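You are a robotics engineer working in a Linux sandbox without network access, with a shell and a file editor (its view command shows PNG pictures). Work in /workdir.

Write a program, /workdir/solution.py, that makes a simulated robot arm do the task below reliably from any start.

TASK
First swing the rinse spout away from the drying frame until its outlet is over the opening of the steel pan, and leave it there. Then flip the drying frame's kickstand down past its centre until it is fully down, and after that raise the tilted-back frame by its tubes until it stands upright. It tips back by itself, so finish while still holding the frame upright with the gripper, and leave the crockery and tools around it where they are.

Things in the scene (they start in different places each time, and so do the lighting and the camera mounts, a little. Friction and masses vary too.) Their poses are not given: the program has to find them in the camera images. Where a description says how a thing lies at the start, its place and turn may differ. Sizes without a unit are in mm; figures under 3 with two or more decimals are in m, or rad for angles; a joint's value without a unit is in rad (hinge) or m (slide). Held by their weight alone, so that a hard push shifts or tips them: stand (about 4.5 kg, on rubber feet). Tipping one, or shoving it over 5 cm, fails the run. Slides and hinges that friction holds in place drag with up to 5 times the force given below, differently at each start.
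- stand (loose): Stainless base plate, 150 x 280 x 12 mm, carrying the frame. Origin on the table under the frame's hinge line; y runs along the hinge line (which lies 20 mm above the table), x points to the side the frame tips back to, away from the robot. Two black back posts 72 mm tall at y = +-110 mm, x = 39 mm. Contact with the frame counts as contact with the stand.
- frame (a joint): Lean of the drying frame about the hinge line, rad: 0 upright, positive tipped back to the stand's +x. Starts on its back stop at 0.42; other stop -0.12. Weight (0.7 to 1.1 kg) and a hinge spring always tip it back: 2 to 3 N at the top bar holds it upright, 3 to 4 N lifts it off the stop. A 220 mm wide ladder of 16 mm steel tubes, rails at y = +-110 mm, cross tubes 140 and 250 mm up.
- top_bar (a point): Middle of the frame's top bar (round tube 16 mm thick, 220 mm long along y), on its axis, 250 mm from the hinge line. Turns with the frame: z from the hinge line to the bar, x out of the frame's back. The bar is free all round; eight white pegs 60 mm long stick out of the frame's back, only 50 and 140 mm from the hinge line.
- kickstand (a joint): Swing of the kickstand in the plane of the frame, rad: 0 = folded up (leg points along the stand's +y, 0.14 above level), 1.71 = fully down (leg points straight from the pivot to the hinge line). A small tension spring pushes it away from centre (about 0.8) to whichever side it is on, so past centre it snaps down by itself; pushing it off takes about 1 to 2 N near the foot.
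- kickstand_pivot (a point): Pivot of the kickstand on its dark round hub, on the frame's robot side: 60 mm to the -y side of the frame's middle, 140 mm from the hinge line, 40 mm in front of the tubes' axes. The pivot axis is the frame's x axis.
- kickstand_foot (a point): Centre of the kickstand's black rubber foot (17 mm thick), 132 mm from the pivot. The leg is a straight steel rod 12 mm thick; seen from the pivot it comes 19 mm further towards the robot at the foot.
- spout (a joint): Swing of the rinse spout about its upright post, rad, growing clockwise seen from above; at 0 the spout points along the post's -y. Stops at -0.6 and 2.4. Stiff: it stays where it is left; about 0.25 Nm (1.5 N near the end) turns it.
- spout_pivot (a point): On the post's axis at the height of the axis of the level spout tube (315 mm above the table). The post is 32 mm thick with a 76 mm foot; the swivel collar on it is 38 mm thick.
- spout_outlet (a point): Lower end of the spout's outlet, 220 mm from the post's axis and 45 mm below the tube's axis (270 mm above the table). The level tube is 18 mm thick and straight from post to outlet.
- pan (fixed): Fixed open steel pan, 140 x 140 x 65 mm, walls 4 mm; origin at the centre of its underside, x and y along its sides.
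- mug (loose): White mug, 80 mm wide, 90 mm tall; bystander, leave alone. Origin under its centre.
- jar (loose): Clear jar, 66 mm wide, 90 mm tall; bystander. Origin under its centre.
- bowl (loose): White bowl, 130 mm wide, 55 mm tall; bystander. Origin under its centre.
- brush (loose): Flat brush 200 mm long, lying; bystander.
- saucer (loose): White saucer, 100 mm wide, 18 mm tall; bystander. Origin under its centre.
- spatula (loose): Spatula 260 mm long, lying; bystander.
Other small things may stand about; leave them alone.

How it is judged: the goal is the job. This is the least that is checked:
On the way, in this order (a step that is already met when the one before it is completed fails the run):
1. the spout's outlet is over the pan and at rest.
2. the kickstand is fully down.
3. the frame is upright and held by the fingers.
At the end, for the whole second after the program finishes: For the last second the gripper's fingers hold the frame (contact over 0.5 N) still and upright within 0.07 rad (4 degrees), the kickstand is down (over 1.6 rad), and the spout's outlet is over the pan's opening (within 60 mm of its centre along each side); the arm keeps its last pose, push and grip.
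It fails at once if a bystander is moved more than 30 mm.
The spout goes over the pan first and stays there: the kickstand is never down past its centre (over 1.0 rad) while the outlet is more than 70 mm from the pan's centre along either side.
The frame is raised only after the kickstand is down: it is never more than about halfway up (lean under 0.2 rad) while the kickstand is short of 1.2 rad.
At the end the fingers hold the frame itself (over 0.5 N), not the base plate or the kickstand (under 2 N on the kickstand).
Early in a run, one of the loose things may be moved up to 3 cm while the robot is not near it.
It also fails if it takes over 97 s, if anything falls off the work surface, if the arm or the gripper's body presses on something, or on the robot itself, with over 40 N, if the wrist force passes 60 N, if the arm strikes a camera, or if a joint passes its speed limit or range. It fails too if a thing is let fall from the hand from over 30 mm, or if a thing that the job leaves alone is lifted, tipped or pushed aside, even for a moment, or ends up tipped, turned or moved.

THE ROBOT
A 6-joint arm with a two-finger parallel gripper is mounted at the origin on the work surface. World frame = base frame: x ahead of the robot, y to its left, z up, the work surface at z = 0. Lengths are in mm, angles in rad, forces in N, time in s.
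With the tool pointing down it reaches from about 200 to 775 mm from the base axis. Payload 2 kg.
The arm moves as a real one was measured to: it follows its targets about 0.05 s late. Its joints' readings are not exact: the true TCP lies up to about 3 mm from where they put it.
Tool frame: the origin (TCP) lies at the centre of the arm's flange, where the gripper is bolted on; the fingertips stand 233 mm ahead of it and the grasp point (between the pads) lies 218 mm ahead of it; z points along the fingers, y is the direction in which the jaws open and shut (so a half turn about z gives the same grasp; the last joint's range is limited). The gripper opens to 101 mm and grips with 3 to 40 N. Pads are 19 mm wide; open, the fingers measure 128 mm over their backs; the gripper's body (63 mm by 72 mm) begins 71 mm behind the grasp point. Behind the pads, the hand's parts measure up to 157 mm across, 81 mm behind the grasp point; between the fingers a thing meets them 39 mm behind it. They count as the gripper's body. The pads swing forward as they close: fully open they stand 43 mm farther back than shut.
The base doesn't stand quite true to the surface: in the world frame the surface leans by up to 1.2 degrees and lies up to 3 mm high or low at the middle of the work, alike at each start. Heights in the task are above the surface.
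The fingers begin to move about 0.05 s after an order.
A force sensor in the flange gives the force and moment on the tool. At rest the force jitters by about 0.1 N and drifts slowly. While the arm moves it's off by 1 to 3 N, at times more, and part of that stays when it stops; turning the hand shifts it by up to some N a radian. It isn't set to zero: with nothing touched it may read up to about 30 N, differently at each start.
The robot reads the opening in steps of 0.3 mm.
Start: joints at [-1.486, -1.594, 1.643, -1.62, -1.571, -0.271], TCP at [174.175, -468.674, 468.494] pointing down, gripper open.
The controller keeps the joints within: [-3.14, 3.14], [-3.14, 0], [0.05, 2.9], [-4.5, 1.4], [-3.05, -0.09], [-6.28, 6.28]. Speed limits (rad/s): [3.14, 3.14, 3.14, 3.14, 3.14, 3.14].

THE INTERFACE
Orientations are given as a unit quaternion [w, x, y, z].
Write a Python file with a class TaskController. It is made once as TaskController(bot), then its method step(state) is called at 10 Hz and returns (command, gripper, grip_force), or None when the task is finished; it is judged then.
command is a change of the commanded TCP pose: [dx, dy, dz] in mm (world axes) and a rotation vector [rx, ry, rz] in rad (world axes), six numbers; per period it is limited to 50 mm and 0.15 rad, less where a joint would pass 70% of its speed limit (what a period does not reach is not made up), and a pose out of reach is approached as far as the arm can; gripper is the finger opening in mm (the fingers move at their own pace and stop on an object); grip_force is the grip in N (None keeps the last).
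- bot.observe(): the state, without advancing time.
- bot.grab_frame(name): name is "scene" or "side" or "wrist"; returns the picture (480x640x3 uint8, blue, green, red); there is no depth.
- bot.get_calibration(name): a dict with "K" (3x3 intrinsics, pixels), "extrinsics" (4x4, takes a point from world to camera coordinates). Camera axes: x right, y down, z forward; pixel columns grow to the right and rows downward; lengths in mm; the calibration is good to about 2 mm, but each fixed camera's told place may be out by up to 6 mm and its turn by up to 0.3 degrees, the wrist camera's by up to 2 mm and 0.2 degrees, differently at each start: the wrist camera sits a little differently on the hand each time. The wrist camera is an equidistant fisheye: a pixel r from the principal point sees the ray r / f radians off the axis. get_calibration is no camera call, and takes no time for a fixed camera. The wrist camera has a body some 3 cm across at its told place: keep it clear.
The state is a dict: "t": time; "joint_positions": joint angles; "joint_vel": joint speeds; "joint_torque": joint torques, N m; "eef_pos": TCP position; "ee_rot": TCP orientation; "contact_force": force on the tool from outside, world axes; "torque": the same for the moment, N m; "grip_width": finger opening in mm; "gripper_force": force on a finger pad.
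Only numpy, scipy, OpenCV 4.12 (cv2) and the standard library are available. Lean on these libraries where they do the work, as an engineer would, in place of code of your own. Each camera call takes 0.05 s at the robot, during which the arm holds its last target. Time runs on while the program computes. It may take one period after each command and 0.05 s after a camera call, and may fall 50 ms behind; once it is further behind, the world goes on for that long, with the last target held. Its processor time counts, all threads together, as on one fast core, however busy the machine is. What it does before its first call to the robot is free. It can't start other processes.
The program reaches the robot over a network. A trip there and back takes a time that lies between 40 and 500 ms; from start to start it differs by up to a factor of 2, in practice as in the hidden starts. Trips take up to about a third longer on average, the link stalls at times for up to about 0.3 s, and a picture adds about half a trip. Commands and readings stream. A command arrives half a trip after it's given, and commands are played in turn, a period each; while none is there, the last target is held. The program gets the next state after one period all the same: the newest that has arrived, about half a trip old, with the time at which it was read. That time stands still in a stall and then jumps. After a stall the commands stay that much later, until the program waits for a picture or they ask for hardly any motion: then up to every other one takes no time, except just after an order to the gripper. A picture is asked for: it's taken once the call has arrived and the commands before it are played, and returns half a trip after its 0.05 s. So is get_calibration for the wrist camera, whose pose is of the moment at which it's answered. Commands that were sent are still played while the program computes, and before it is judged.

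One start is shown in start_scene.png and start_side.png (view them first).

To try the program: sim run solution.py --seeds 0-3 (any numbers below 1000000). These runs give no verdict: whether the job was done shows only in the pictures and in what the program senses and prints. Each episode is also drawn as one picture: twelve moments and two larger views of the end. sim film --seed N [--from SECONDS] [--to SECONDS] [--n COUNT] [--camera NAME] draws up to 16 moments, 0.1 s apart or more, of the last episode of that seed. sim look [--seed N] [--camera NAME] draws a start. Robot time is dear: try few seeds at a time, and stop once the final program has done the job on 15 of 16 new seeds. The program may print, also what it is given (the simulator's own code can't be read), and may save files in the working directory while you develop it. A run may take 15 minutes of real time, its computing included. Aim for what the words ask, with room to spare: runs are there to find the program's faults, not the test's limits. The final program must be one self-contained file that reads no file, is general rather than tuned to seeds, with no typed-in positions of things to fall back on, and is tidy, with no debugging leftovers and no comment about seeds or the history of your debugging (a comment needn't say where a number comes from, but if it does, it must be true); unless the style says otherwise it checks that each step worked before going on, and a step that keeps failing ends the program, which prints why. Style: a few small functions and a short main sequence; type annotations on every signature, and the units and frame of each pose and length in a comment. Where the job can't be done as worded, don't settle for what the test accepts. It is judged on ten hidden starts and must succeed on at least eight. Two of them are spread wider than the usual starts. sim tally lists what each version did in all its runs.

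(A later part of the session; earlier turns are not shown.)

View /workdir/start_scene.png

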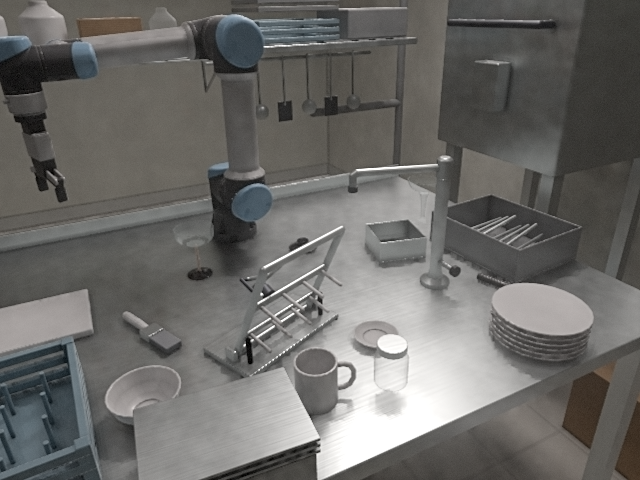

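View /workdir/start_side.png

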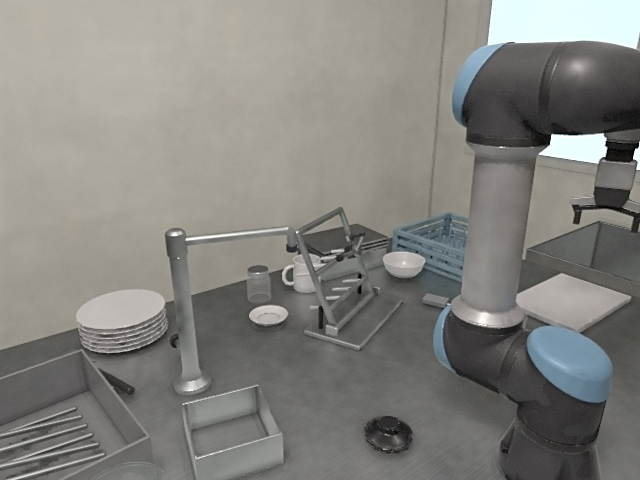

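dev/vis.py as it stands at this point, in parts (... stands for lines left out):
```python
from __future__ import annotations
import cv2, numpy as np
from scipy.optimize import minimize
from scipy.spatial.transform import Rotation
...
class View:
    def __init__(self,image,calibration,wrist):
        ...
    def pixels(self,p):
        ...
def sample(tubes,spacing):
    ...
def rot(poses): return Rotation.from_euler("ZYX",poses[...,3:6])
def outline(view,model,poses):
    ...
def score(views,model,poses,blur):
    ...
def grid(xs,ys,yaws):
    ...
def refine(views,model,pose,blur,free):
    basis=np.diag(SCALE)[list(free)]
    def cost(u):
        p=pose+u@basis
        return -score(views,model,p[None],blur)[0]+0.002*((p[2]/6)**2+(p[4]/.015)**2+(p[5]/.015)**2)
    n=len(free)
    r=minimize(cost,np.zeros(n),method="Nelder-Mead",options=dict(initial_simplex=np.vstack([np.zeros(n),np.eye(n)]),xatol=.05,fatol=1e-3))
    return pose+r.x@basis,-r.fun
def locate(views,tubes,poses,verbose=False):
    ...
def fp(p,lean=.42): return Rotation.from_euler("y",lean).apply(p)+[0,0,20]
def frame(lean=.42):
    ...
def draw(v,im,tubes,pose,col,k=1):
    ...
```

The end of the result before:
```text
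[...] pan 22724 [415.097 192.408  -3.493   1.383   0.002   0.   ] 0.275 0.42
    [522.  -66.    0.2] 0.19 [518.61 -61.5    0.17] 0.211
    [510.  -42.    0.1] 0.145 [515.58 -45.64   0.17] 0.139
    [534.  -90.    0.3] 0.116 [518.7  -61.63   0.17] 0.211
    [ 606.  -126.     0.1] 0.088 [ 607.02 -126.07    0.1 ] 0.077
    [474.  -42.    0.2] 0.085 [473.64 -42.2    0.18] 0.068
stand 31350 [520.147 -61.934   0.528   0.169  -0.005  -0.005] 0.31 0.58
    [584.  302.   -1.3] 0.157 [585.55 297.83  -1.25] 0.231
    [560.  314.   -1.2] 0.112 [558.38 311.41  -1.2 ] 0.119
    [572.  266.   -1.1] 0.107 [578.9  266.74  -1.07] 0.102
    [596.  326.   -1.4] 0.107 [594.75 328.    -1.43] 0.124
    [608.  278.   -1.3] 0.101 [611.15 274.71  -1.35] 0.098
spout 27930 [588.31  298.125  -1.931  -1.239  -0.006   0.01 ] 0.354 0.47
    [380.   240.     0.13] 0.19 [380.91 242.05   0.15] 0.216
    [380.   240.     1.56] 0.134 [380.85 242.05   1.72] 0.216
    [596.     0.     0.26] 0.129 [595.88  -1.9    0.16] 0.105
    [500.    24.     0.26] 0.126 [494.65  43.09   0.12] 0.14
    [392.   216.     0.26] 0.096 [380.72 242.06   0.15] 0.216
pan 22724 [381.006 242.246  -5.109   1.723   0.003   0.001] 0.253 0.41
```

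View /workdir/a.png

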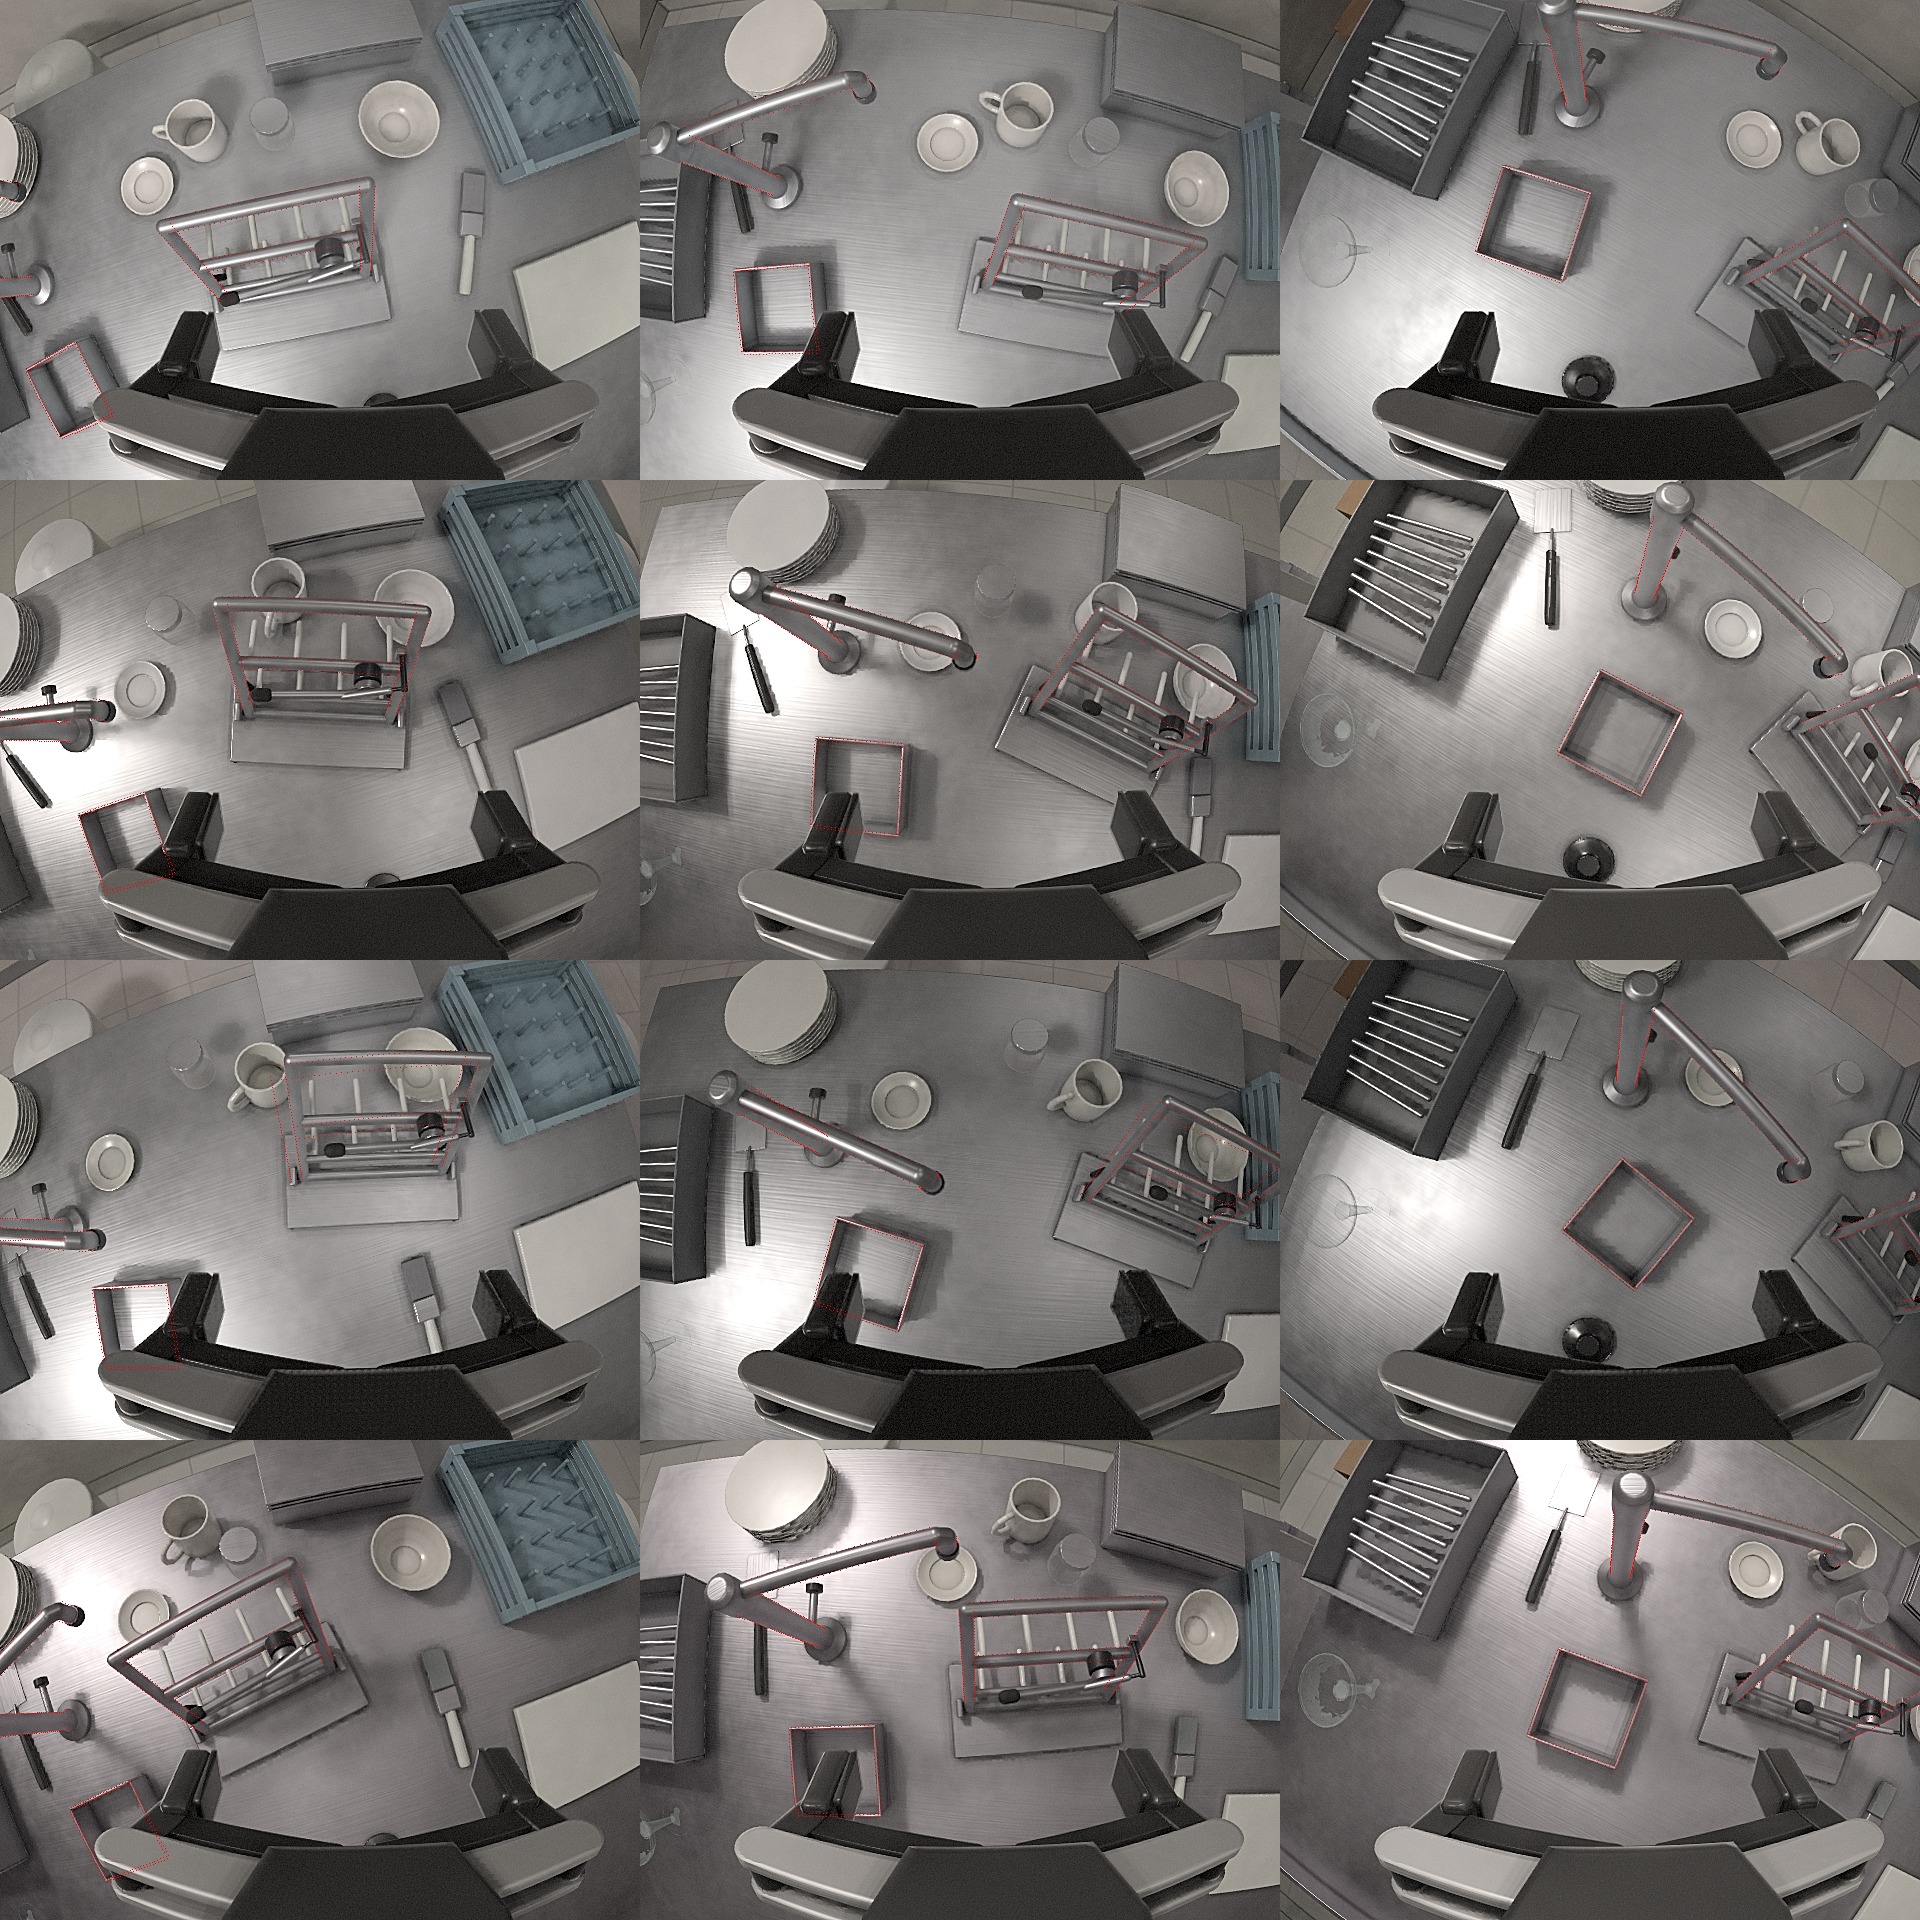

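```bash
cd /workdir; cat > dev/t2.py <<'E'
import sys;sys.path.insert(0,'dev')
from vis import *
import pickle,glob,time
np.set_printoptions(precision=3,suppress=True)
out=[]
def leg(a):
    d=np.array([0,np.cos(a-.14),-np.sin(a-.14)]); p=np.array([-40,-60,140.])
    P=lambda r: fp(p+d*r+[-19*r/132,0,0])
    return [(P(25),P(120),6),(P(124),P(140),8.5)]
for f in sorted(glob.glob('data/s*.pkl')):
    d=pickle.load(open(f,'rb'));del d[:3]
    V=[View(im,c,n=="wrist") for n,im,c in d]
    p,s=locate(V,STAND,grid(np.arange(330,720,12),np.arange(-450,150,12),np.arange(-1.1,.8,.1)),True);print(p,s)
    xs=np.arange(-130,-60,2); sc=[score(V[:2],sample([((x,-130,12),(x,130,12),0)],10),p[None],.8)[0] for x in xs];print("front",xs[np.argmax(sc)],max(sc))
    for sg in (1,-1):
        xs=np.arange(125,160,1)*sg; sc=[score(V[:2],sample([((-90,x,12),(-20,x,12),0)],10),p[None],.8)[0] for x in xs];print("side",xs[np.argmax(sc)],max(sc))
    print("leg",np.array([score(V[:2],sample(leg(a),6),p[None],.8)[0] for a in np.arange(-.1,1.8,.1)]))
    row=[]
    for v in V[:2]:
        im=cv2.resize(v.image,None,fx=3,fy=3,interpolation=cv2.INTER_CUBIC)
        draw(v,im,STAND+leg(0)+[((-100,-140,12),(-100,140,12),0),((-100,140,12),(50,140,12),0),((-100,-140,12),(50,-140,12),0)],p,(0,0,255),3)
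        o=outline(v,sample(STAND,10),p[None])[0];x=int(np.clip(o[0].mean()*3-450,0,1020));y=int(o[1].mean()*3-250)
        row.append(im[y:y+650,x:x+900])
    out.append(np.hstack(row))
cv2.imwrite('a.png',np.vstack(out[:3]))
E
OPENBLAS_NUM_THREADS=1 python3 dev/t2.py
```

View /workdir/a.png

```text
    [462.  -90.   -0.1] 0.161 [461.96 -90.34  -0.11] 0.179
    [462.  -54.   -0.1] 0.08 [465.98 -52.38  -0.1 ] 0.102
    [474.  -30.   -0.2] 0.077 [466.   -52.35  -0.1 ] 0.102
    [ 462. -162.    0.] 0.072 [ 463.39 -152.87    0.05] 0.054
    [ 474.  -114.    -0.1] 0.064 [ 473.69 -111.02   -0.09] 0.086
[461.69  -91.663   0.083  -0.104   0.001  -0.007] 0.23097693931710378
front -76 0.4662022292613983
side 144 0.21115247230045497
side -138 0.21367391239618883
leg [ 0.087  0.112  0.079  0.059  0.086  0.082  0.025  0.01  -0.002 -0.001
  0.005 -0.008 -0.005 -0.003 -0.013 -0.01   0.006  0.009  0.024]
    [ 534.  -138.    -0.4] 0.138 [ 530.01 -149.22   -0.35] 0.179
    [ 522.  -162.    -0.3] 0.117 [ 529.96 -149.08   -0.35] 0.179
    [ 594.  -210.    -0.3] 0.081 [ 597.07 -204.     -0.33] 0.07
    [522.  90.   0.] 0.078 [527.03  87.31   0.01] 0.047
    [ 486.  -102.    -0.3] 0.075 [480.71 -99.58  -0.34] 0.066
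[ 530.534 -149.931    0.863   -0.346   -0.002   -0.003] 0.2297959843143296
front -76 0.40746715664863586
side 145 0.3349548876285553
side -139 0.2402707542059943
leg [-0.048  0.095  0.044  0.062  0.053  0.032 -0.005  0.017  0.009  0.027
 -0.008  0.003 -0.014 -0.016  0.004 -0.012 -0.002  0.008 -0.015]
    [ 534.  -234.    -0.3] 0.125 [ 537.93 -241.5    -0.27] 0.125
    [ 546.  -258.    -0.3] 0.093 [ 550.5  -253.97   -0.27] 0.094
    [ 558.  -186.    -0.3] 0.084 [ 557.7  -179.34   -0.34] 0.056
    [ 546. -234.    0.] 0.077 [ 543.53 -238.48   -0.08] 0.073
    [ 474.  -162.    -0.1] 0.076 [ 477.7  -170.68   -0.06] 0.057
[ 538.601 -241.515    2.282   -0.26    -0.002    0.002] 0.16199880527302898
front -76 0.3586881533265114
side 137 0.41509248316287994
side -139 0.2201201394200325
leg [-0.141  0.078 -0.003  0.047  0.022  0.036 -0.016  0.027  0.031  0.009
  0.002  0.02  -0.004 -0.02  -0.005  0.003  0.024 -0.008 -0.008]
    [522.  -66.    0.2] 0.194 [518.89 -61.36   0.17] 0.232
    [510.  -42.    0.1] 0.134 [515.94 -45.08   0.17] 0.161
    [510.    6.    0.1] 0.107 [507.41   5.26   0.17] 0.108
    [534.  -90.    0.3] 0.104 [530.29 -81.85   0.26] 0.108
    [582.   18.    0.1] 0.088 [587.6   20.09   0.15] 0.062
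[520.004 -62.071   0.533   0.17   -0.004  -0.006] 0.30976702726718164
front -78 0.4619823843240738
side 138 0.22738680604379624
side -139 0.40126702189445496
leg [ 0.037  0.122  0.041  0.081  0.056  0.059  0.018  0.031  0.013  0.024
 -0.001 -0.007  0.001  0.009  0.005  0.012  0.016 -0.004  0.048]
```

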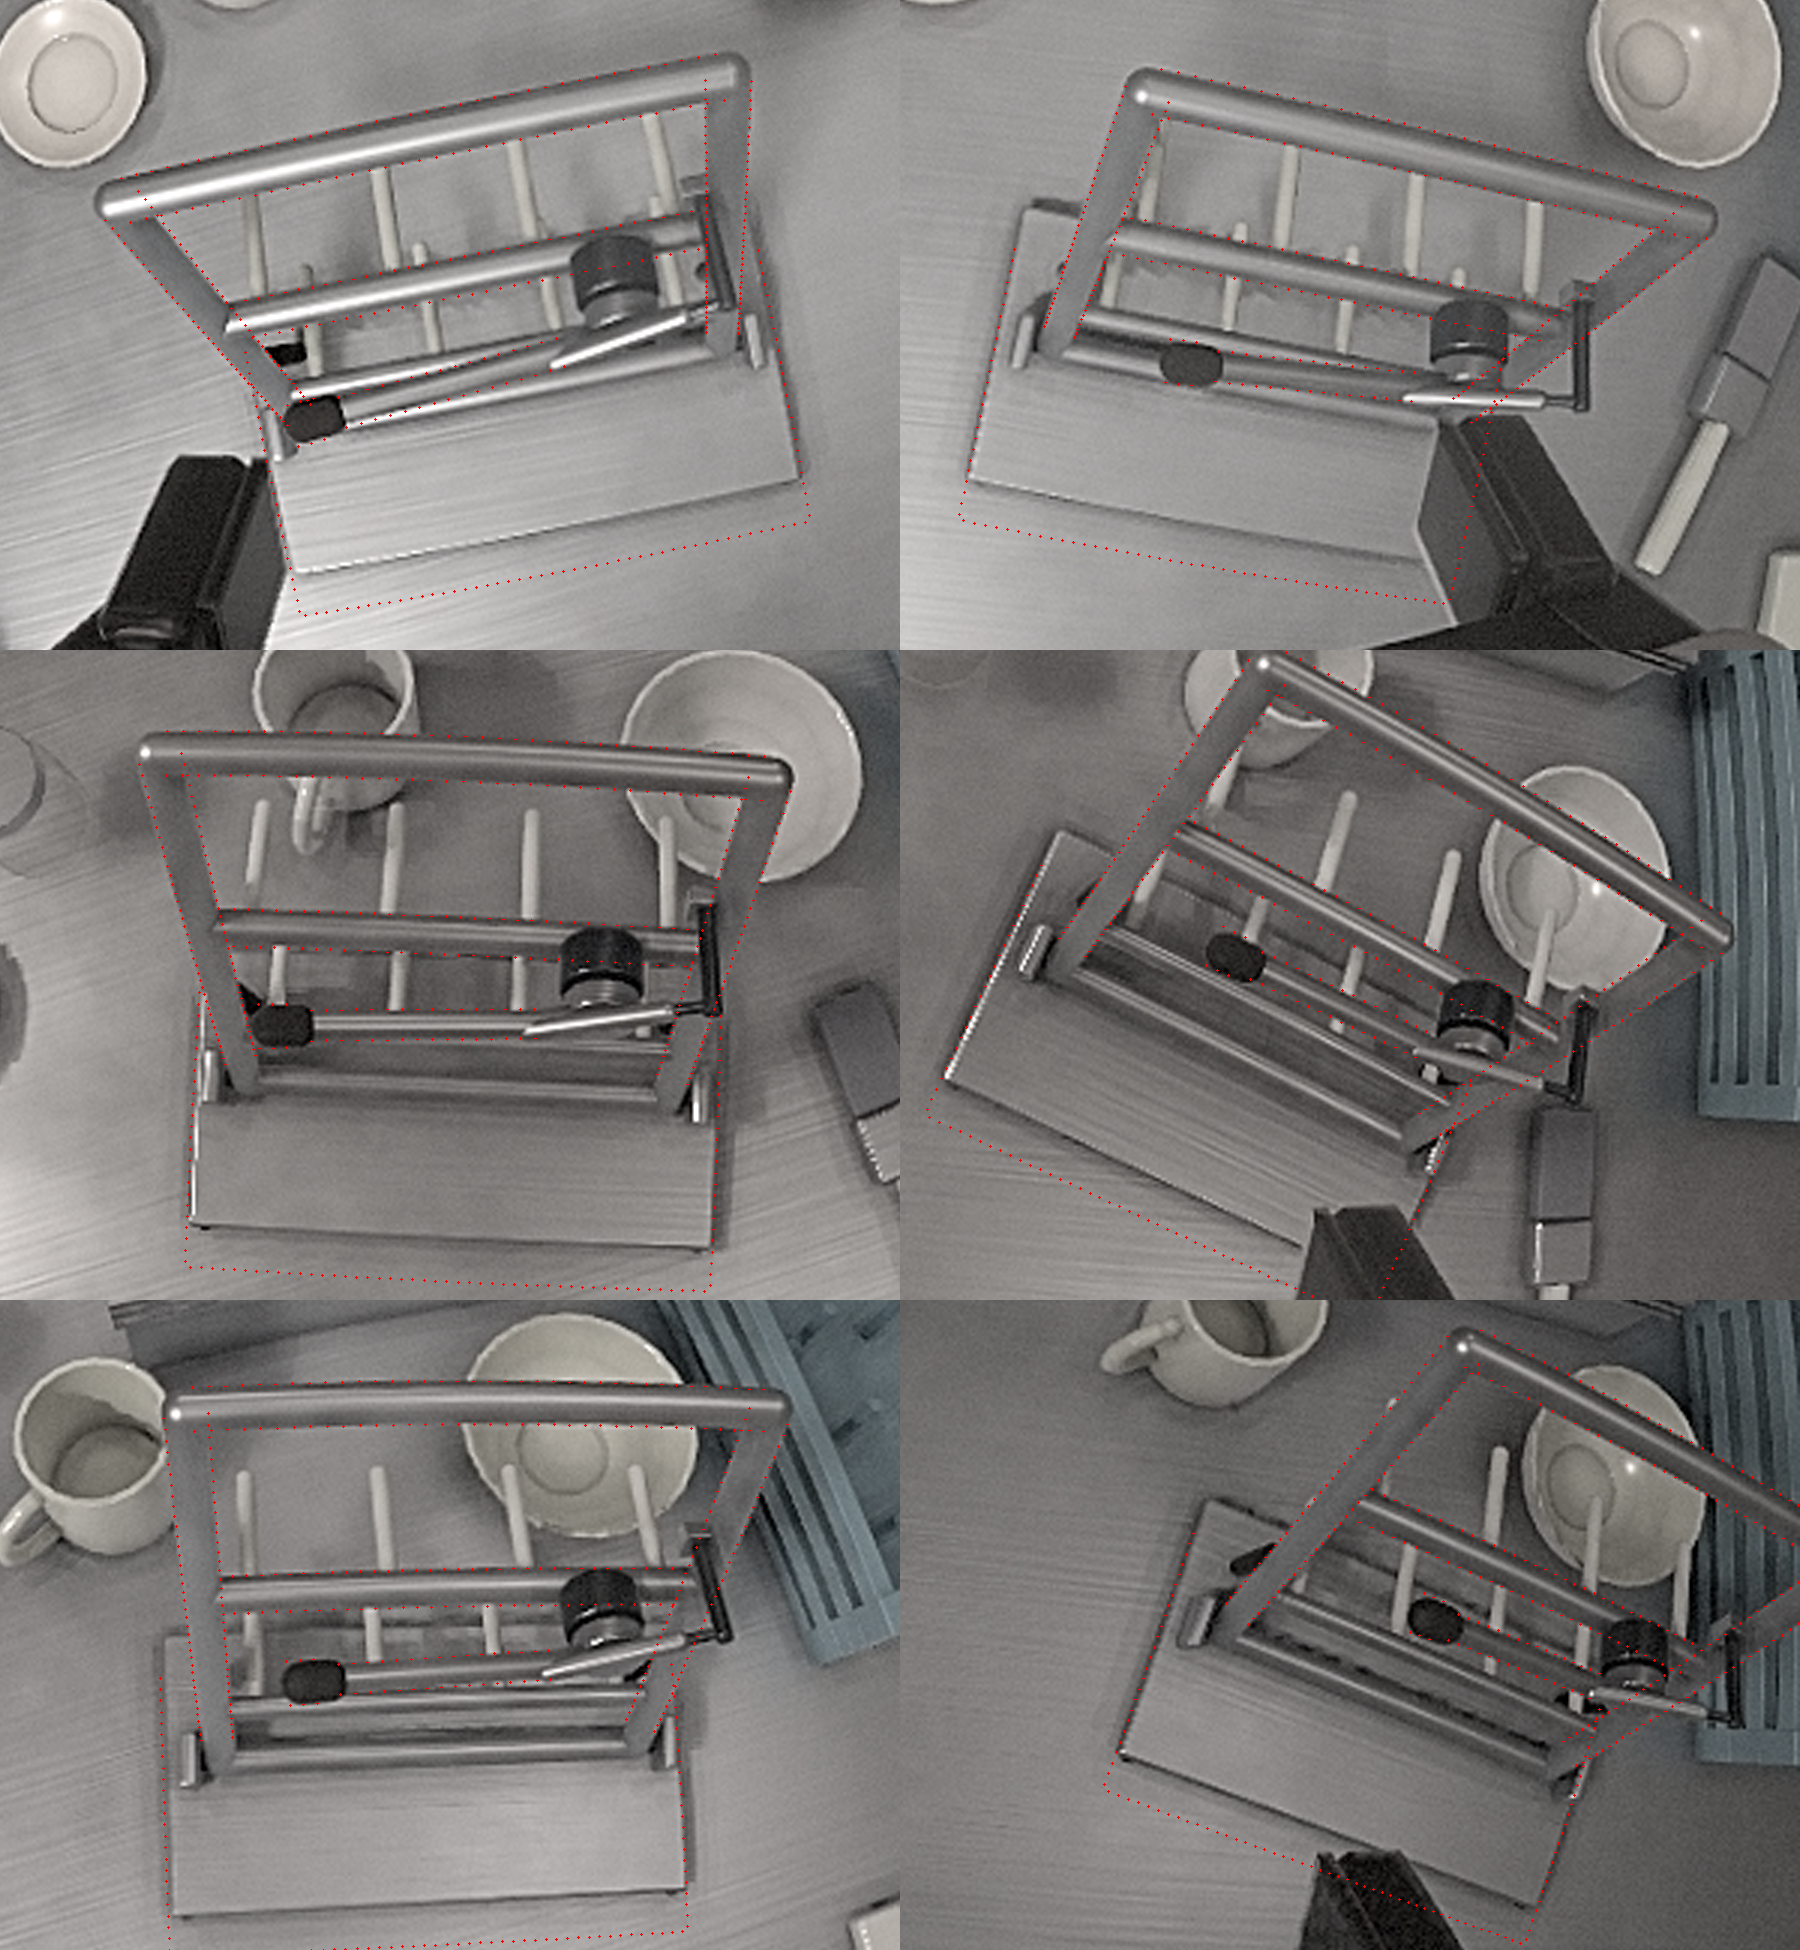

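```bash
cd /workdir; cat > solution.py <<'E'
"""Swing the spout over the pan, flip the kickstand down, then raise and hold the frame.

Lengths are in mm, angles in rad, forces in N. A Pose is a 4x4 matrix, in the world frame
unless a comment says otherwise. A Placement is [x, y, z, yaw, tilt about x, tilt about y]
of a thing in the world frame. Things are found by fitting tube models to image edges.
"""
from typing import Any, Callable, Generator, Optional, Sequence

import cv2
import numpy as np
from scipy.optimize import minimize
from scipy.spatial.transform import Rotation

Array = np.ndarray
Pose = np.ndarray
Placement = np.ndarray
Tube = tuple[Sequence[float], Sequence[float], float]  # two ends and radius, mm, thing's frame
Command = tuple[Array, float, float]
Motion = Generator[Command, None, Any]

PERIOD = 0.1                # s
TRIES = 3
FINGERTIP = 233.0           # mm along tool z, fingers shut
GRASP_POINT = 215.0         # mm along tool z: a tube seated a little behind the pads' middle
WIDE_OPEN = 101.0           # mm
STANDOFF = 90.0             # mm back along tool z, before and after touching a thing
FORCE_LIMIT = 22.0          # N of change during one motion
FREE_SPEED, NEAR_SPEED, PUSH_SPEED = 260.0, 90.0, 60.0  # mean speeds of the flange, mm/s
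TURN_SPEED = 0.9            # mean, rad/s

SPOUT_HEIGHT = 315.0        # mm, level tube above the table
SPOUT_REACH = 220.0         # mm, outlet from the post's axis
BACK_STOP = 0.42            # rad, lean of the frame at rest
BAR_HEIGHT = 250.0          # mm, top bar from the hinge line
LEG_LENGTH = 132.0          # mm, kickstand's foot from its pivot

COARSE, MEDIUM, FINE = 4.0, 2.0, 0.8  # blur of the edge maps, pixels
HAND_BOXES = ((0, 385, 640, 480), (130, 300, 235, 385), (465, 300, 570, 385))  # wrist pixels
MIN_MATCH = 0.12            # edge score below which a fit is not believed


class StepFailed(Exception):
    """A step did not work; the message says why."""


# ---------------------------------------------------------------- geometry

def shift(x: float, y: float, z: float) -> Pose:
    """Translation by (x, y, z) mm."""
    pose = np.eye(4)
    pose[:3, 3] = x, y, z
    return pose


def turn(axes: str, *angles: float) -> Pose:
    """Rotation by Euler angles in rad, axes as in scipy."""
    pose = np.eye(4)
    pose[:3, :3] = Rotation.from_euler(axes, np.squeeze(angles)).as_matrix()
    return pose


def pose_of(place: Placement) -> Pose:
    return shift(*place[:3]) @ turn("zxy", *place[3:])


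def difference(start: Pose, end: Pose) -> Array:
    """Translation (mm) and rotation vector (rad) from start to end, world axes."""
    rotation = Rotation.from_matrix(end[:3, :3] @ start[:3, :3].T)
    return np.r_[end[:3, 3] - start[:3, 3], rotation.as_rotvec()]


def pointing_down(tilt: float) -> Pose:
    """Tool rotation with the fingers down, then tilted by `tilt` rad towards +x; camera at +x."""
    return turn("xy", np.pi, -tilt)


def leaning(lean: float) -> Pose:
    """The drying frame (origin on the hinge line, z to the top bar) in the stand's frame."""
    return shift(0, 0, 20) @ turn("y", lean)


def leg_point(swing: float, radius: float, depth: Optional[float] = None) -> Array:
    """Point `radius` mm along the kickstand, in the stand's frame, the frame on its stop.

    `depth` (mm along the drying frame's x) moves it out of the surface the leg sweeps.
    """
    x = -40 - 19 * radius / LEG_LENGTH if depth is None else depth
    y, z = -60 + radius * np.cos(swing - 0.14), 140 - radius * np.sin(swing - 0.14)
    return (leaning(BACK_STOP) @ [x, y, z, 1])[:3]


def outline_tubes(corners: Sequence[Sequence[float]], radius: float) -> list[Tube]:
    return [(a, b, radius) for a, b in zip(corners, corners[1:])]


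def frame_tubes(lean: float) -> list[Tube]:
    """Rails, top bar and middle cross tube, in the stand's frame."""
    def at(y: float, z: float) -> Array:
        return (leaning(lean) @ [0, y, z, 1])[:3]
    hoop = [at(-110, 20), at(-110, BAR_HEIGHT), at(110, BAR_HEIGHT), at(110, 20)]
    return outline_tubes(hoop, 8) + [(at(-100, 140), at(100, 140), 8)]


# Each model is in its thing's own frame; the spout's x runs from the post to the outlet.
STAND = frame_tubes(BACK_STOP) + outline_tubes(
    [(0, -140, 12), (-75, -140, 12), (-75, 140, 12), (0, 140, 12)], 0)
SPOUT = [((0, 0, 20), (0, 0, 290), 16), ((20, 0, SPOUT_HEIGHT), (210, 0, SPOUT_HEIGHT), 9),
         ((SPOUT_REACH, 0, 310), (SPOUT_REACH, 0, 275), 10)]
PAN = outline_tubes([(68, 68, 65), (-68, 68, 65), (-68, -68, 65), (68, -68, 65), (68, 68, 65)], 2)


# ---------------------------------------------------------------- vision

class View:
    """One picture with its calibration and its maps of edge direction."""

    def __init__(self, image: Array, calibration: dict, wrist: bool) -> None:
        self.wrist = wrist
        self.K = np.float32(calibration["K"])
        self.extrinsics = np.float32(calibration["extrinsics"])  # world to camera, mm
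        grey = np.log(np.float32(cv2.cvtColor(image, cv2.COLOR_BGR2GRAY)) + 20)
        self.grey = cv2.GaussianBlur(grey, (0, 0), 0.9)
        gx, gy = (cv2.Sobel(self.grey, cv2.CV_32F, *o, scale=1 / 8) for o in ((1, 0), (0, 1)))
        # Doubled gradient angle, so an edge's polarity does not matter; strong edges saturate.
        field = np.dstack([gx * gx - gy * gy, 2 * gx * gy]) / (gx * gx + gy * gy + 4e-4)[..., None]
        for left, top, right, bottom in HAND_BOXES if wrist else ():
            field[top:bottom, left:right] = 0
        # Taking off the wide mean removes the grain of the brushed table.
        self.edges = {blur: cv2.GaussianBlur(field, (0, 0), blur)
                      - cv2.GaussianBlur(field, (0, 0), 4 * blur + 4)
                      for blur in (COARSE, MEDIUM, FINE)}

    def pixels(self, points: Array) -> tuple[Array, Array]:
        """Columns and rows of points given as (3, ...) mm in the camera frame."""
        x, y, z = points
        if self.wrist:
            radius = np.sqrt(x * x + y * y) + 1e-6
            scale = np.arctan2(radius, z) / radius
        else:
            scale = 1 / np.maximum(z, 1)
        return self.K[0, 0] * x * scale + self.K[0, 2], self.K[1, 1] * y * scale + self.K[1, 2]


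def sample_tubes(tubes: Sequence[Tube], spacing: float) -> Array:
    """(7, n) array of axis point, direction and radius, about every `spacing` mm."""
    rows = []
    for start, end, radius in tubes:
        axis = np.subtract(end, start)
        length = np.linalg.norm(axis)
        count = max(1, round(length / spacing))
        rows += [np.r_[start + axis * (k + 0.5) / count, axis / length, radius]
                 for k in range(count)]
    return np.float32(rows).T


def edge_score(views: Sequence[View], samples: Array, places: Array, blur: float) -> Array:
    """For each placement, how well the tubes' outlines lie along image edges (0 is chance)."""
    rotations = np.float32(Rotation.from_euler("zxy", places[:, 3:]).as_matrix())
    total = np.zeros(len(places))
    for view in views:
        to_camera = view.extrinsics[:3, :3] @ rotations
        origins = np.float32(places[:, :3]) @ view.extrinsics[:3, :3].T + view.extrinsics[:3, 3]
        axis = (to_camera @ samples[:3] + origins[..., None]).swapaxes(0, 1)
        along = (to_camera @ samples[3:6]).swapaxes(0, 1)
        side = np.cross(along, axis, axis=0)
        side *= samples[6] / (np.linalg.norm(side, axis=0) + 1e-6)
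        one, other = view.pixels(axis + side), view.pixels(axis - side)
        tx, ty = np.subtract(view.pixels(axis + side + along), one)
        seen = sum(cv2.remap(view.edges[blur], *edge, cv2.INTER_LINEAR) for edge in (one, other))
        match = seen[..., 0] * (ty * ty - tx * tx) - seen[..., 1] * 2 * tx * ty
        total += (match / (tx * tx + ty * ty + 1e-3)).mean(axis=1) / 2
    return total / len(views)


def refine(views: Sequence[View], samples: Array, place: Placement, blur: float,
           free: Sequence[int]) -> tuple[Placement, float]:
    """Best placement near `place` and its score, changing only the entries in `free`."""
    steps = np.diag([4, 4, 4, 0.03, 0.015, 0.015])[list(free)]

    def cost(amounts: Array) -> float:
        trial = place + amounts @ steps
        off_table = np.sum((trial[[2, 4, 5]] / [6, 0.015, 0.015]) ** 2)
        return 0.002 * off_table - edge_score(views, samples, trial[None], blur)[0]

    simplex = np.vstack([np.zeros(len(steps)), np.eye(len(steps))])
    result = minimize(cost, simplex[0], method="Nelder-Mead",
                      options={"initial_simplex": simplex, "xatol": 0.05, "fatol": 1e-3})
    return place + result.x @ steps, -result.fun


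def candidates(centre: Sequence[float], inner: float, outer: float, yaws: Array,
               pitch: float = 12.0) -> Array:
    """Placements on a grid of `pitch` mm in a ring about `centre` (world mm), facing the robot's
    working side."""
    span = np.arange(-outer, outer + 1, pitch)
    grid = np.stack(np.meshgrid(span, span, [0], yaws, [0], [0]), axis=-1).reshape(-1, 6)
    distance = np.hypot(grid[:, 0], grid[:, 1])
    grid[:, :2] += centre[:2]
    return grid[(inner <= distance) & (distance <= outer) & (grid[:, 0] > 0.6 * abs(grid[:, 1]))]


def search(views: Sequence[View], tubes: Sequence[Tube], places: Array) -> Placement:
    """The best of `places`, after trying out the few strongest peaks."""
    sparse, dense = sample_tubes(tubes, 45), sample_tubes(tubes, 10)
    chunks = np.array_split(places, len(places) // 2000 + 1)
    scores = np.concatenate([edge_score(views, sparse, chunk, COARSE) for chunk in chunks])
    peaks = []
    for _ in range(8):
        peak = places[scores.argmax()]
        near = np.linalg.norm(places[:, :2] - peak[:2], axis=1) < 20
        scores[near & (abs(places[:, 3] - peak[3]) < 0.15)] = -1
        peaks.append(refine(views, dense, peak, MEDIUM, (0, 1, 3)))
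    return max(peaks, key=lambda found: found[1])[0]


def locate(name: str, views: Sequence[View], tubes: Sequence[Tube], places: Array) -> Placement:
    """Search with all views, then fit in six axes with the better calibrated wrist views."""
    place = search(views, tubes, places)
    wrist_views = [view for view in views if view.wrist]
    for blur in (MEDIUM, FINE):
        place, match = refine(wrist_views, sample_tubes(tubes, 10), place, blur, range(6))
    print(f"{name} at {place[:3].round()} mm, yaw {place[3]:.2f} rad, match {match:.2f}")
    if match < MIN_MATCH:
        raise StepFailed(f"the {name} was not found")
    return place


def measure_spout(views: Sequence[View], spout: Placement) -> Placement:
    """The spout's placement with its present swing; the post stays where it was."""
    places = np.tile(spout, (630, 1))
    places[:, 3] = np.linspace(-np.pi, np.pi, len(places))
    return places[edge_score(views, sample_tubes(SPOUT[1:], 8), places, MEDIUM).argmax()]


def measure_kickstand(views: Sequence[View], stand: Placement) -> float:
    """The kickstand's swing in rad, from its black foot and the edges of its leg."""
    swings = np.arange(-0.1, 1.9, 0.01)
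    feet = np.array([[*leg_point(swing, LEG_LENGTH), 1] for swing in swings]).T
    darkness = []
    for view in views:
        spots = cv2.GaussianBlur(view.grey, (0, 0), 12) - cv2.GaussianBlur(view.grey, (0, 0), 4)
        points = np.float32(view.extrinsics @ pose_of(stand) @ feet)[:3, None]
        darkness.append(cv2.remap(spots, *view.pixels(points), cv2.INTER_LINEAR)[0])
    legs = [sample_tubes([(leg_point(swing, 30), leg_point(swing, 120), 6)], 8) for swing in swings]
    edges = [edge_score(views, leg, stand[None], FINE)[0] for leg in legs]
    return float(swings[np.argmax(np.mean(darkness, axis=0) + edges)])


# ---------------------------------------------------------------- arm

class Arm:
    """Motions as generators that yield one command each period."""

    def __init__(self, bot: Any) -> None:
        self.bot = bot
        self.state = bot.observe()
        self.target = self.measured()  # commanded TCP pose
        self.opening, self.grip_force = WIDE_OPEN, 15.0

    def measured(self) -> Pose:
        pose = shift(*self.state["eef_pos"])
        pose[:3, :3] = Rotation.from_quat(self.state["ee_rot"], scalar_first=True).as_matrix()
        return pose

    def command(self, pose: Pose) -> Command:
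        change, self.target = difference(self.target, pose), pose
        return change, self.opening, self.grip_force

    def wait(self, seconds: float) -> Motion:
        for _ in range(round(seconds / PERIOD)):
            yield self.command(self.target)

    def settle(self) -> Motion:
        """Wait until the readings show the arm at rest on its target."""
        for _ in range(25):
            yield self.command(self.target)
            error = abs(difference(self.measured(), self.target))
            at_rest = max(abs(self.state["joint_vel"])) < 0.02
            if at_rest and max(error[:3]) < 1.5 and max(error[3:]) < 0.01:
                return
        self.target = self.measured()
        raise StepFailed("the arm did not reach its target")

    def follow(self, path: Callable[[float], Pose], speed: float, guarded: bool = True) -> Motion:
        """Take the TCP along path(0..1) at a mean `speed` in mm/s, easing in and out."""
        marks = [path(u) for u in np.linspace(0, 1, 11)]
        legs = np.array([difference(a, b) for a, b in zip(marks, marks[1:])])
        length, angle = np.linalg.norm(legs.reshape(-1, 2, 3), axis=2).sum(axis=0)
        count = int(max(length / speed, angle / TURN_SPEED) / PERIOD) + 3
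        rest_force = np.array(self.state["contact_force"])
        for u in np.linspace(0, 1, count + 1)[1:]:
            yield self.command(path(u * u * (3 - 2 * u)))
            if guarded and np.linalg.norm(self.state["contact_force"] - rest_force) > FORCE_LIMIT:
                raise StepFailed("the hand met an unexpected force")
        yield from self.settle()

    def move(self, goal: Pose, speed: float, guarded: bool = True) -> Motion:
        """Take the TCP straight to `goal`."""
        start, change = self.target, difference(self.target, goal)

        def line(u: float) -> Pose:
            pose = shift(*start[:3, 3] + u * change[:3])
            pose[:3, :3] = Rotation.from_rotvec(u * change[3:]).as_matrix() @ start[:3, :3]
            return pose

        yield from self.follow(line, speed, guarded)

    def set_fingers(self, opening: float) -> Motion:
        """Move the fingers to `opening` mm; wait until they are there or press on something."""
        closing, self.opening = opening < self.opening, opening
        for _ in range(30):
            yield self.command(self.target)
            pressing = closing and self.state["gripper_force"] > 0.6 * self.grip_force
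            if pressing or abs(self.state["grip_width"] - opening) < 1.5:
                return

    def approach(self, goal: Pose, opening: float) -> Motion:
        """Come to `goal` along the fingers, which are first set to `opening` mm."""
        self.opening = opening
        yield from self.move(goal @ shift(0, 0, -STANDOFF), FREE_SPEED)
        yield from self.set_fingers(opening)
        yield from self.move(goal, NEAR_SPEED)

    def withdraw(self, opening: float) -> Motion:
        """Set the fingers to `opening` mm and back out along them."""
        yield from self.set_fingers(opening)
        yield from self.move(self.target @ shift(0, 0, -STANDOFF), 2 * NEAR_SPEED, guarded=False)

    def view(self, camera: str) -> View:
        image = self.bot.grab_frame(camera)
        return View(image, self.bot.get_calibration(camera), camera == "wrist")

    def look(self, bearings: Sequence[float], radius: float, height: float) -> Motion:
        """Wrist views straight down, the TCP `radius` mm from the base axis at each bearing."""
        self.opening = WIDE_OPEN
        views = []
        for bearing in bearings:
            pose = turn("z", bearing) @ shift(radius, 0, height) @ pointing_down(0.5)
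            yield from self.move(pose, FREE_SPEED)
            views.append(self.view("wrist"))
        return views


# ---------------------------------------------------------------- the job

def retried(name: str, attempt: Callable[[], Motion]) -> Motion:
    """Run `attempt` until it works, and give up after TRIES failures."""
    for _ in range(TRIES):
        try:
            return (yield from attempt())
        except StepFailed as failure:
            reason = f"{name}: {failure}"
            print(reason)
    raise StepFailed(f"{reason} ({TRIES} tries)")


class Job:
    """The steps of the task, with the latest placements of the things."""

    spout: Placement
    pan: Placement
    stand: Placement

    def __init__(self, arm: Arm) -> None:
        self.arm = arm

    def survey(self) -> Motion:
        """Find the spout and the pan, and roughly the stand, which may yet be nudged."""
        views = [self.arm.view("scene"), self.arm.view("side")]
        views += yield from self.arm.look((-0.3, 0.1, 0.5), 390, 680)
        base = (0, 0)
        self.stand = search(views, STAND, candidates(base, 330, 750, np.arange(-1.2, 1.0, 0.1)))
        self.spout = locate("spout", views, SPOUT,
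                            candidates(base, 400, 900, np.arange(-2.6, -0.5, 0.1)))
        self.pan = locate("pan", views, PAN, candidates(
            self.spout, SPOUT_REACH - 70, SPOUT_REACH + 70, np.arange(0, np.pi / 2, 0.1), 8))

    def swing_spout(self) -> Motion:
        """Cage the level tube between the fingers and carry it round the post to the pan."""
        post = pose_of(self.spout)
        pan_x, pan_y = (np.linalg.inv(post) @ [*self.pan[:3], 1])[:2]
        swing = np.arctan2(pan_y, pan_x)
        # TCP in the spout's frame: jaws across the tube, leaning towards the robot for reach.
        hold = (shift(165, 0, SPOUT_HEIGHT) @ turn("yx", np.pi, 0.3) @ shift(0, 0, -GRASP_POINT))
        try:
            yield from self.arm.approach(post @ hold, 60)
            yield from self.arm.set_fingers(23)
            yield from self.arm.follow(lambda u: post @ turn("z", u * swing) @ hold, NEAR_SPEED)
        except StepFailed as failure:
            print(f"spout swing cut short: {failure}")
        yield from self.arm.withdraw(60)
        views = yield from self.arm.look([np.arctan2(self.pan[1], self.pan[0])], 360, 680)
        self.spout = measure_spout(views + [self.arm.view("scene")], self.spout)
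        outlet = pose_of(self.spout) @ [SPOUT_REACH, 0, 270, 1]
        offset = (np.linalg.inv(pose_of(self.pan)) @ outlet)[:2]  # mm, pan's frame
        print(f"outlet {offset.round()} mm from the pan's centre")
        if max(abs(offset)) > 45:
            raise StepFailed("the outlet is not over the pan")

    def inspect_stand(self) -> Motion:
        """Locate the stand from close by; returns the kickstand's swing in rad."""
        x, y, _, yaw = self.stand[:4]
        bearings = np.arctan2(y, x) + np.array([0.2, -0.2])
        views = yield from self.arm.look(bearings, max(330, np.hypot(x, y) - 190), 590)
        self.stand = locate("stand", views, STAND,
                            candidates(self.stand, 0, 80, yaw + np.arange(-0.4, 0.41, 0.05), 6))
        swing = measure_kickstand(views, self.stand)
        print(f"kickstand at {swing:.2f} rad")
        return swing

    def flip_kickstand(self) -> Motion:
        """Sweep the leg down with the shut fingertips, which reach just past it."""
        stand = pose_of(self.stand)

        def sweep(u: float) -> Pose:
            tip = leg_point(-0.3 + u * 1.65, 100, depth=-30)
            return stand @ shift(*tip) @ pointing_down(0.45) @ shift(0, 0, -FINGERTIP)

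        try:
            yield from self.arm.approach(sweep(0), 0)
            yield from self.arm.follow(sweep, PUSH_SPEED)
        except StepFailed as failure:
            print(f"kickstand sweep cut short: {failure}")
        yield from self.arm.withdraw(0)
        yield from self.arm.move(shift(0, 0, 150) @ self.arm.target, FREE_SPEED)
        if (yield from retried("inspect stand", self.inspect_stand)) < 1.6:
            raise StepFailed("the kickstand is not fully down")

    def raise_frame(self) -> Motion:
        """Grip the top bar and turn it about the hinge line until the frame is upright."""
        stand = pose_of(self.stand)
        # Gripping a little in front of the bar keeps the jaws from pressing it into its stop.
        first = BACK_STOP - 0.025
        # TCP in the drying frame's axes: jaws across the bar, fingers about plumb at first.
        hold = (shift(0, 0, BAR_HEIGHT) @ pointing_down(BACK_STOP + 0.05) @ turn("z", -np.pi / 2)
                @ shift(0, 0, -GRASP_POINT))
        lean = first

        def arc(start: float, end: float) -> Callable[[float], Pose]:
            def pose(u: float) -> Pose:
                nonlocal lean
                lean = start + u * (end - start)
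                return stand @ leaning(lean) @ hold
            return pose

        try:
            yield from self.arm.approach(stand @ leaning(first) @ hold, 60)
            yield from self.arm.set_fingers(0)
            yield from self.check_grip()
            yield from self.arm.follow(arc(first, 0), PUSH_SPEED)
            yield from self.check_grip()
        except StepFailed:
            if lean < first:
                yield from self.arm.follow(arc(lean, first), PUSH_SPEED, guarded=False)
            yield from self.arm.withdraw(60)
            yield from retried("inspect stand", self.inspect_stand)
            raise

    def check_grip(self) -> Motion:
        """Make sure that the fingers are shut on the 16 mm bar."""
        yield from self.arm.wait(0.5)
        width, force = self.arm.state["grip_width"], self.arm.state["gripper_force"]
        print(f"grip {width:.1f} mm, {force:.1f} N")
        if not (11 < width < 21 and force > 2):
            raise StepFailed("the top bar is not between the fingers")

    def run(self) -> Motion:
        try:
            yield from retried("survey", self.survey)
            yield from retried("swing spout", self.swing_spout)
            yield from retried("inspect stand", self.inspect_stand)
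            yield from retried("flip kickstand", self.flip_kickstand)
            yield from retried("raise frame", self.raise_frame)
            print("done: holding the frame upright")
        except StepFailed as failure:
            print(f"giving up: {failure}")


class TaskController:
    def __init__(self, bot: Any) -> None:
        self.arm = Arm(bot)
        self.commands = Job(self.arm).run()

    def step(self, state: dict) -> Optional[Command]:
        self.arm.state = state
        return next(self.commands, None)
E
cat > dev/t3.py <<'E'
import sys;sys.path.insert(0,'.')
from solution import *
import pickle,glob,time
np.set_printoptions(precision=3,suppress=True);cv2.setNumThreads(1)
for f in sorted(glob.glob('data/s*.pkl')):
    d=pickle.load(open(f,'rb'));del d[2]
    t=time.process_time()
    views=[View(im,c,n=="wrist") for n,im,c in d];base=(0,0);print(time.process_time()-t)
    st=search(views, STAND, candidates(base, 330, 750, np.arange(-1.2, 1.0, 0.1)));print(st)
    sp=locate("spout", views, SPOUT,candidates(base, 400, 900, np.arange(-2.6, -0.5, 0.1)))
    pan = locate("pan", views, PAN, candidates(sp, SPOUT_REACH - 70, SPOUT_REACH + 70, np.arange(0, np.pi / 2, 0.1), 8))
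    print(time.process_time()-t)
    st=locate("stand", views[2:4], STAND,candidates(st, 0, 80, st[3] + np.arange(-0.4, 0.41, 0.05), 6))
    print(st,sp,pan,measure_kickstand(views[2:4],st),measure_spout([views[0],views[4]],sp)[3],time.process_time()-t)
print(pointing_down(.45), turn("z",-1.57)@turn("yx", np.pi, 0.3), leaning(.42)@pointing_down(.47)@turn("z",-np.pi/2),sep="\n")
E
OPENBLAS_NUM_THREADS=1 python3 dev/t3.py
```

```text
0.19630682599999993
[460.083 -89.887   0.     -0.104   0.      0.   ]
spout at [601. 384.  -5.] mm, yaw -1.25 rad, match 0.22
pan at [400. 346.  -6.] mm, yaw 0.19 rad, match 0.32
2.5580816040000003
stand at [461. -91.   1.] mm, yaw -0.10 rad, match 0.29
[460.753 -90.923   1.025  -0.103  -0.003   0.005] [601.06  383.987  -4.614  -1.25   -0.008  -0.004] [400.466 345.741  -6.195   0.187   0.      0.   ] -0.020000000000000046 -1.2636294775170394 2.803558678
0.18807202200000006
[ 528.71  -149.189    0.      -0.341    0.       0.   ]
spout at [636. 280.  -2.] mm, yaw -1.79 rad, match 0.29
pan at [425. 211.  -6.] mm, yaw 0.03 rad, match 0.27
2.628278491
stand at [ 530. -150.    1.] mm, yaw -0.35 rad, match 0.31
[ 529.76  -149.514    0.94    -0.345   -0.001    0.003] [635.577 280.414  -1.533  -1.787   0.004  -0.011] [424.768 210.964  -5.801   0.028  -0.004   0.003] -0.01000000000000005 -1.7830661006860988 2.870946704
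0.1819792800000002
[ 536.014 -240.198    0.      -0.256    0.       0.   ]
spout at [611. 301.  -0.] mm, yaw -1.89 rad, match 0.26
pan at [415. 193.  -4.] mm, yaw 1.38 rad, match 0.28
2.5721169489999998
stand at [ 537. -242.    2.] mm, yaw -0.25 rad, match 0.26
[ 537.469 -241.709    1.924   -0.255    0.006    0.003] [610.957 300.932  -0.252  -1.893  -0.001  -0.007] [414.904 192.659  -3.706   1.383   0.001   0.002] 0.00999999999999994 -1.8929469248180153 2.831722438
0.18026610899999973
[517.657 -61.751   0.      0.169   0.      0.   ]
spout at [588. 298.  -2.] mm, yaw -1.24 rad, match 0.35
pan at [381. 242.  -5.] mm, yaw 0.15 rad, match 0.25
2.516206028000001
stand at [518. -62.   1.] mm, yaw 0.17 rad, match 0.35
[517.518 -62.058   0.685   0.165  -0.007   0.007] [588.396 298.404  -2.105  -1.239  -0.002  -0.011] [381.038 242.477  -5.164   0.151  -0.002   0.003] 0.049999999999999906 -1.2436511458566908 2.7723348560000005
[[ 0.9   -0.     0.435  0.   ]
 [ 0.    -1.    -0.     0.   ]
 [ 0.435  0.    -0.9    0.   ]
 [ 0.     0.     0.     1.   ]]
[[-0.001  0.955  0.296  0.   ]
 [ 1.     0.001  0.     0.   ]
 [-0.     0.296 -0.955  0.   ]
 [ 0.     0.     0.     1.   ]]
[[ 0.     0.999  0.05   0.   ]
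 [ 1.    -0.    -0.     0.   ]
 [-0.     0.05  -0.999 20.   ]
 [ 0.     0.     0.     1.   ]]
```

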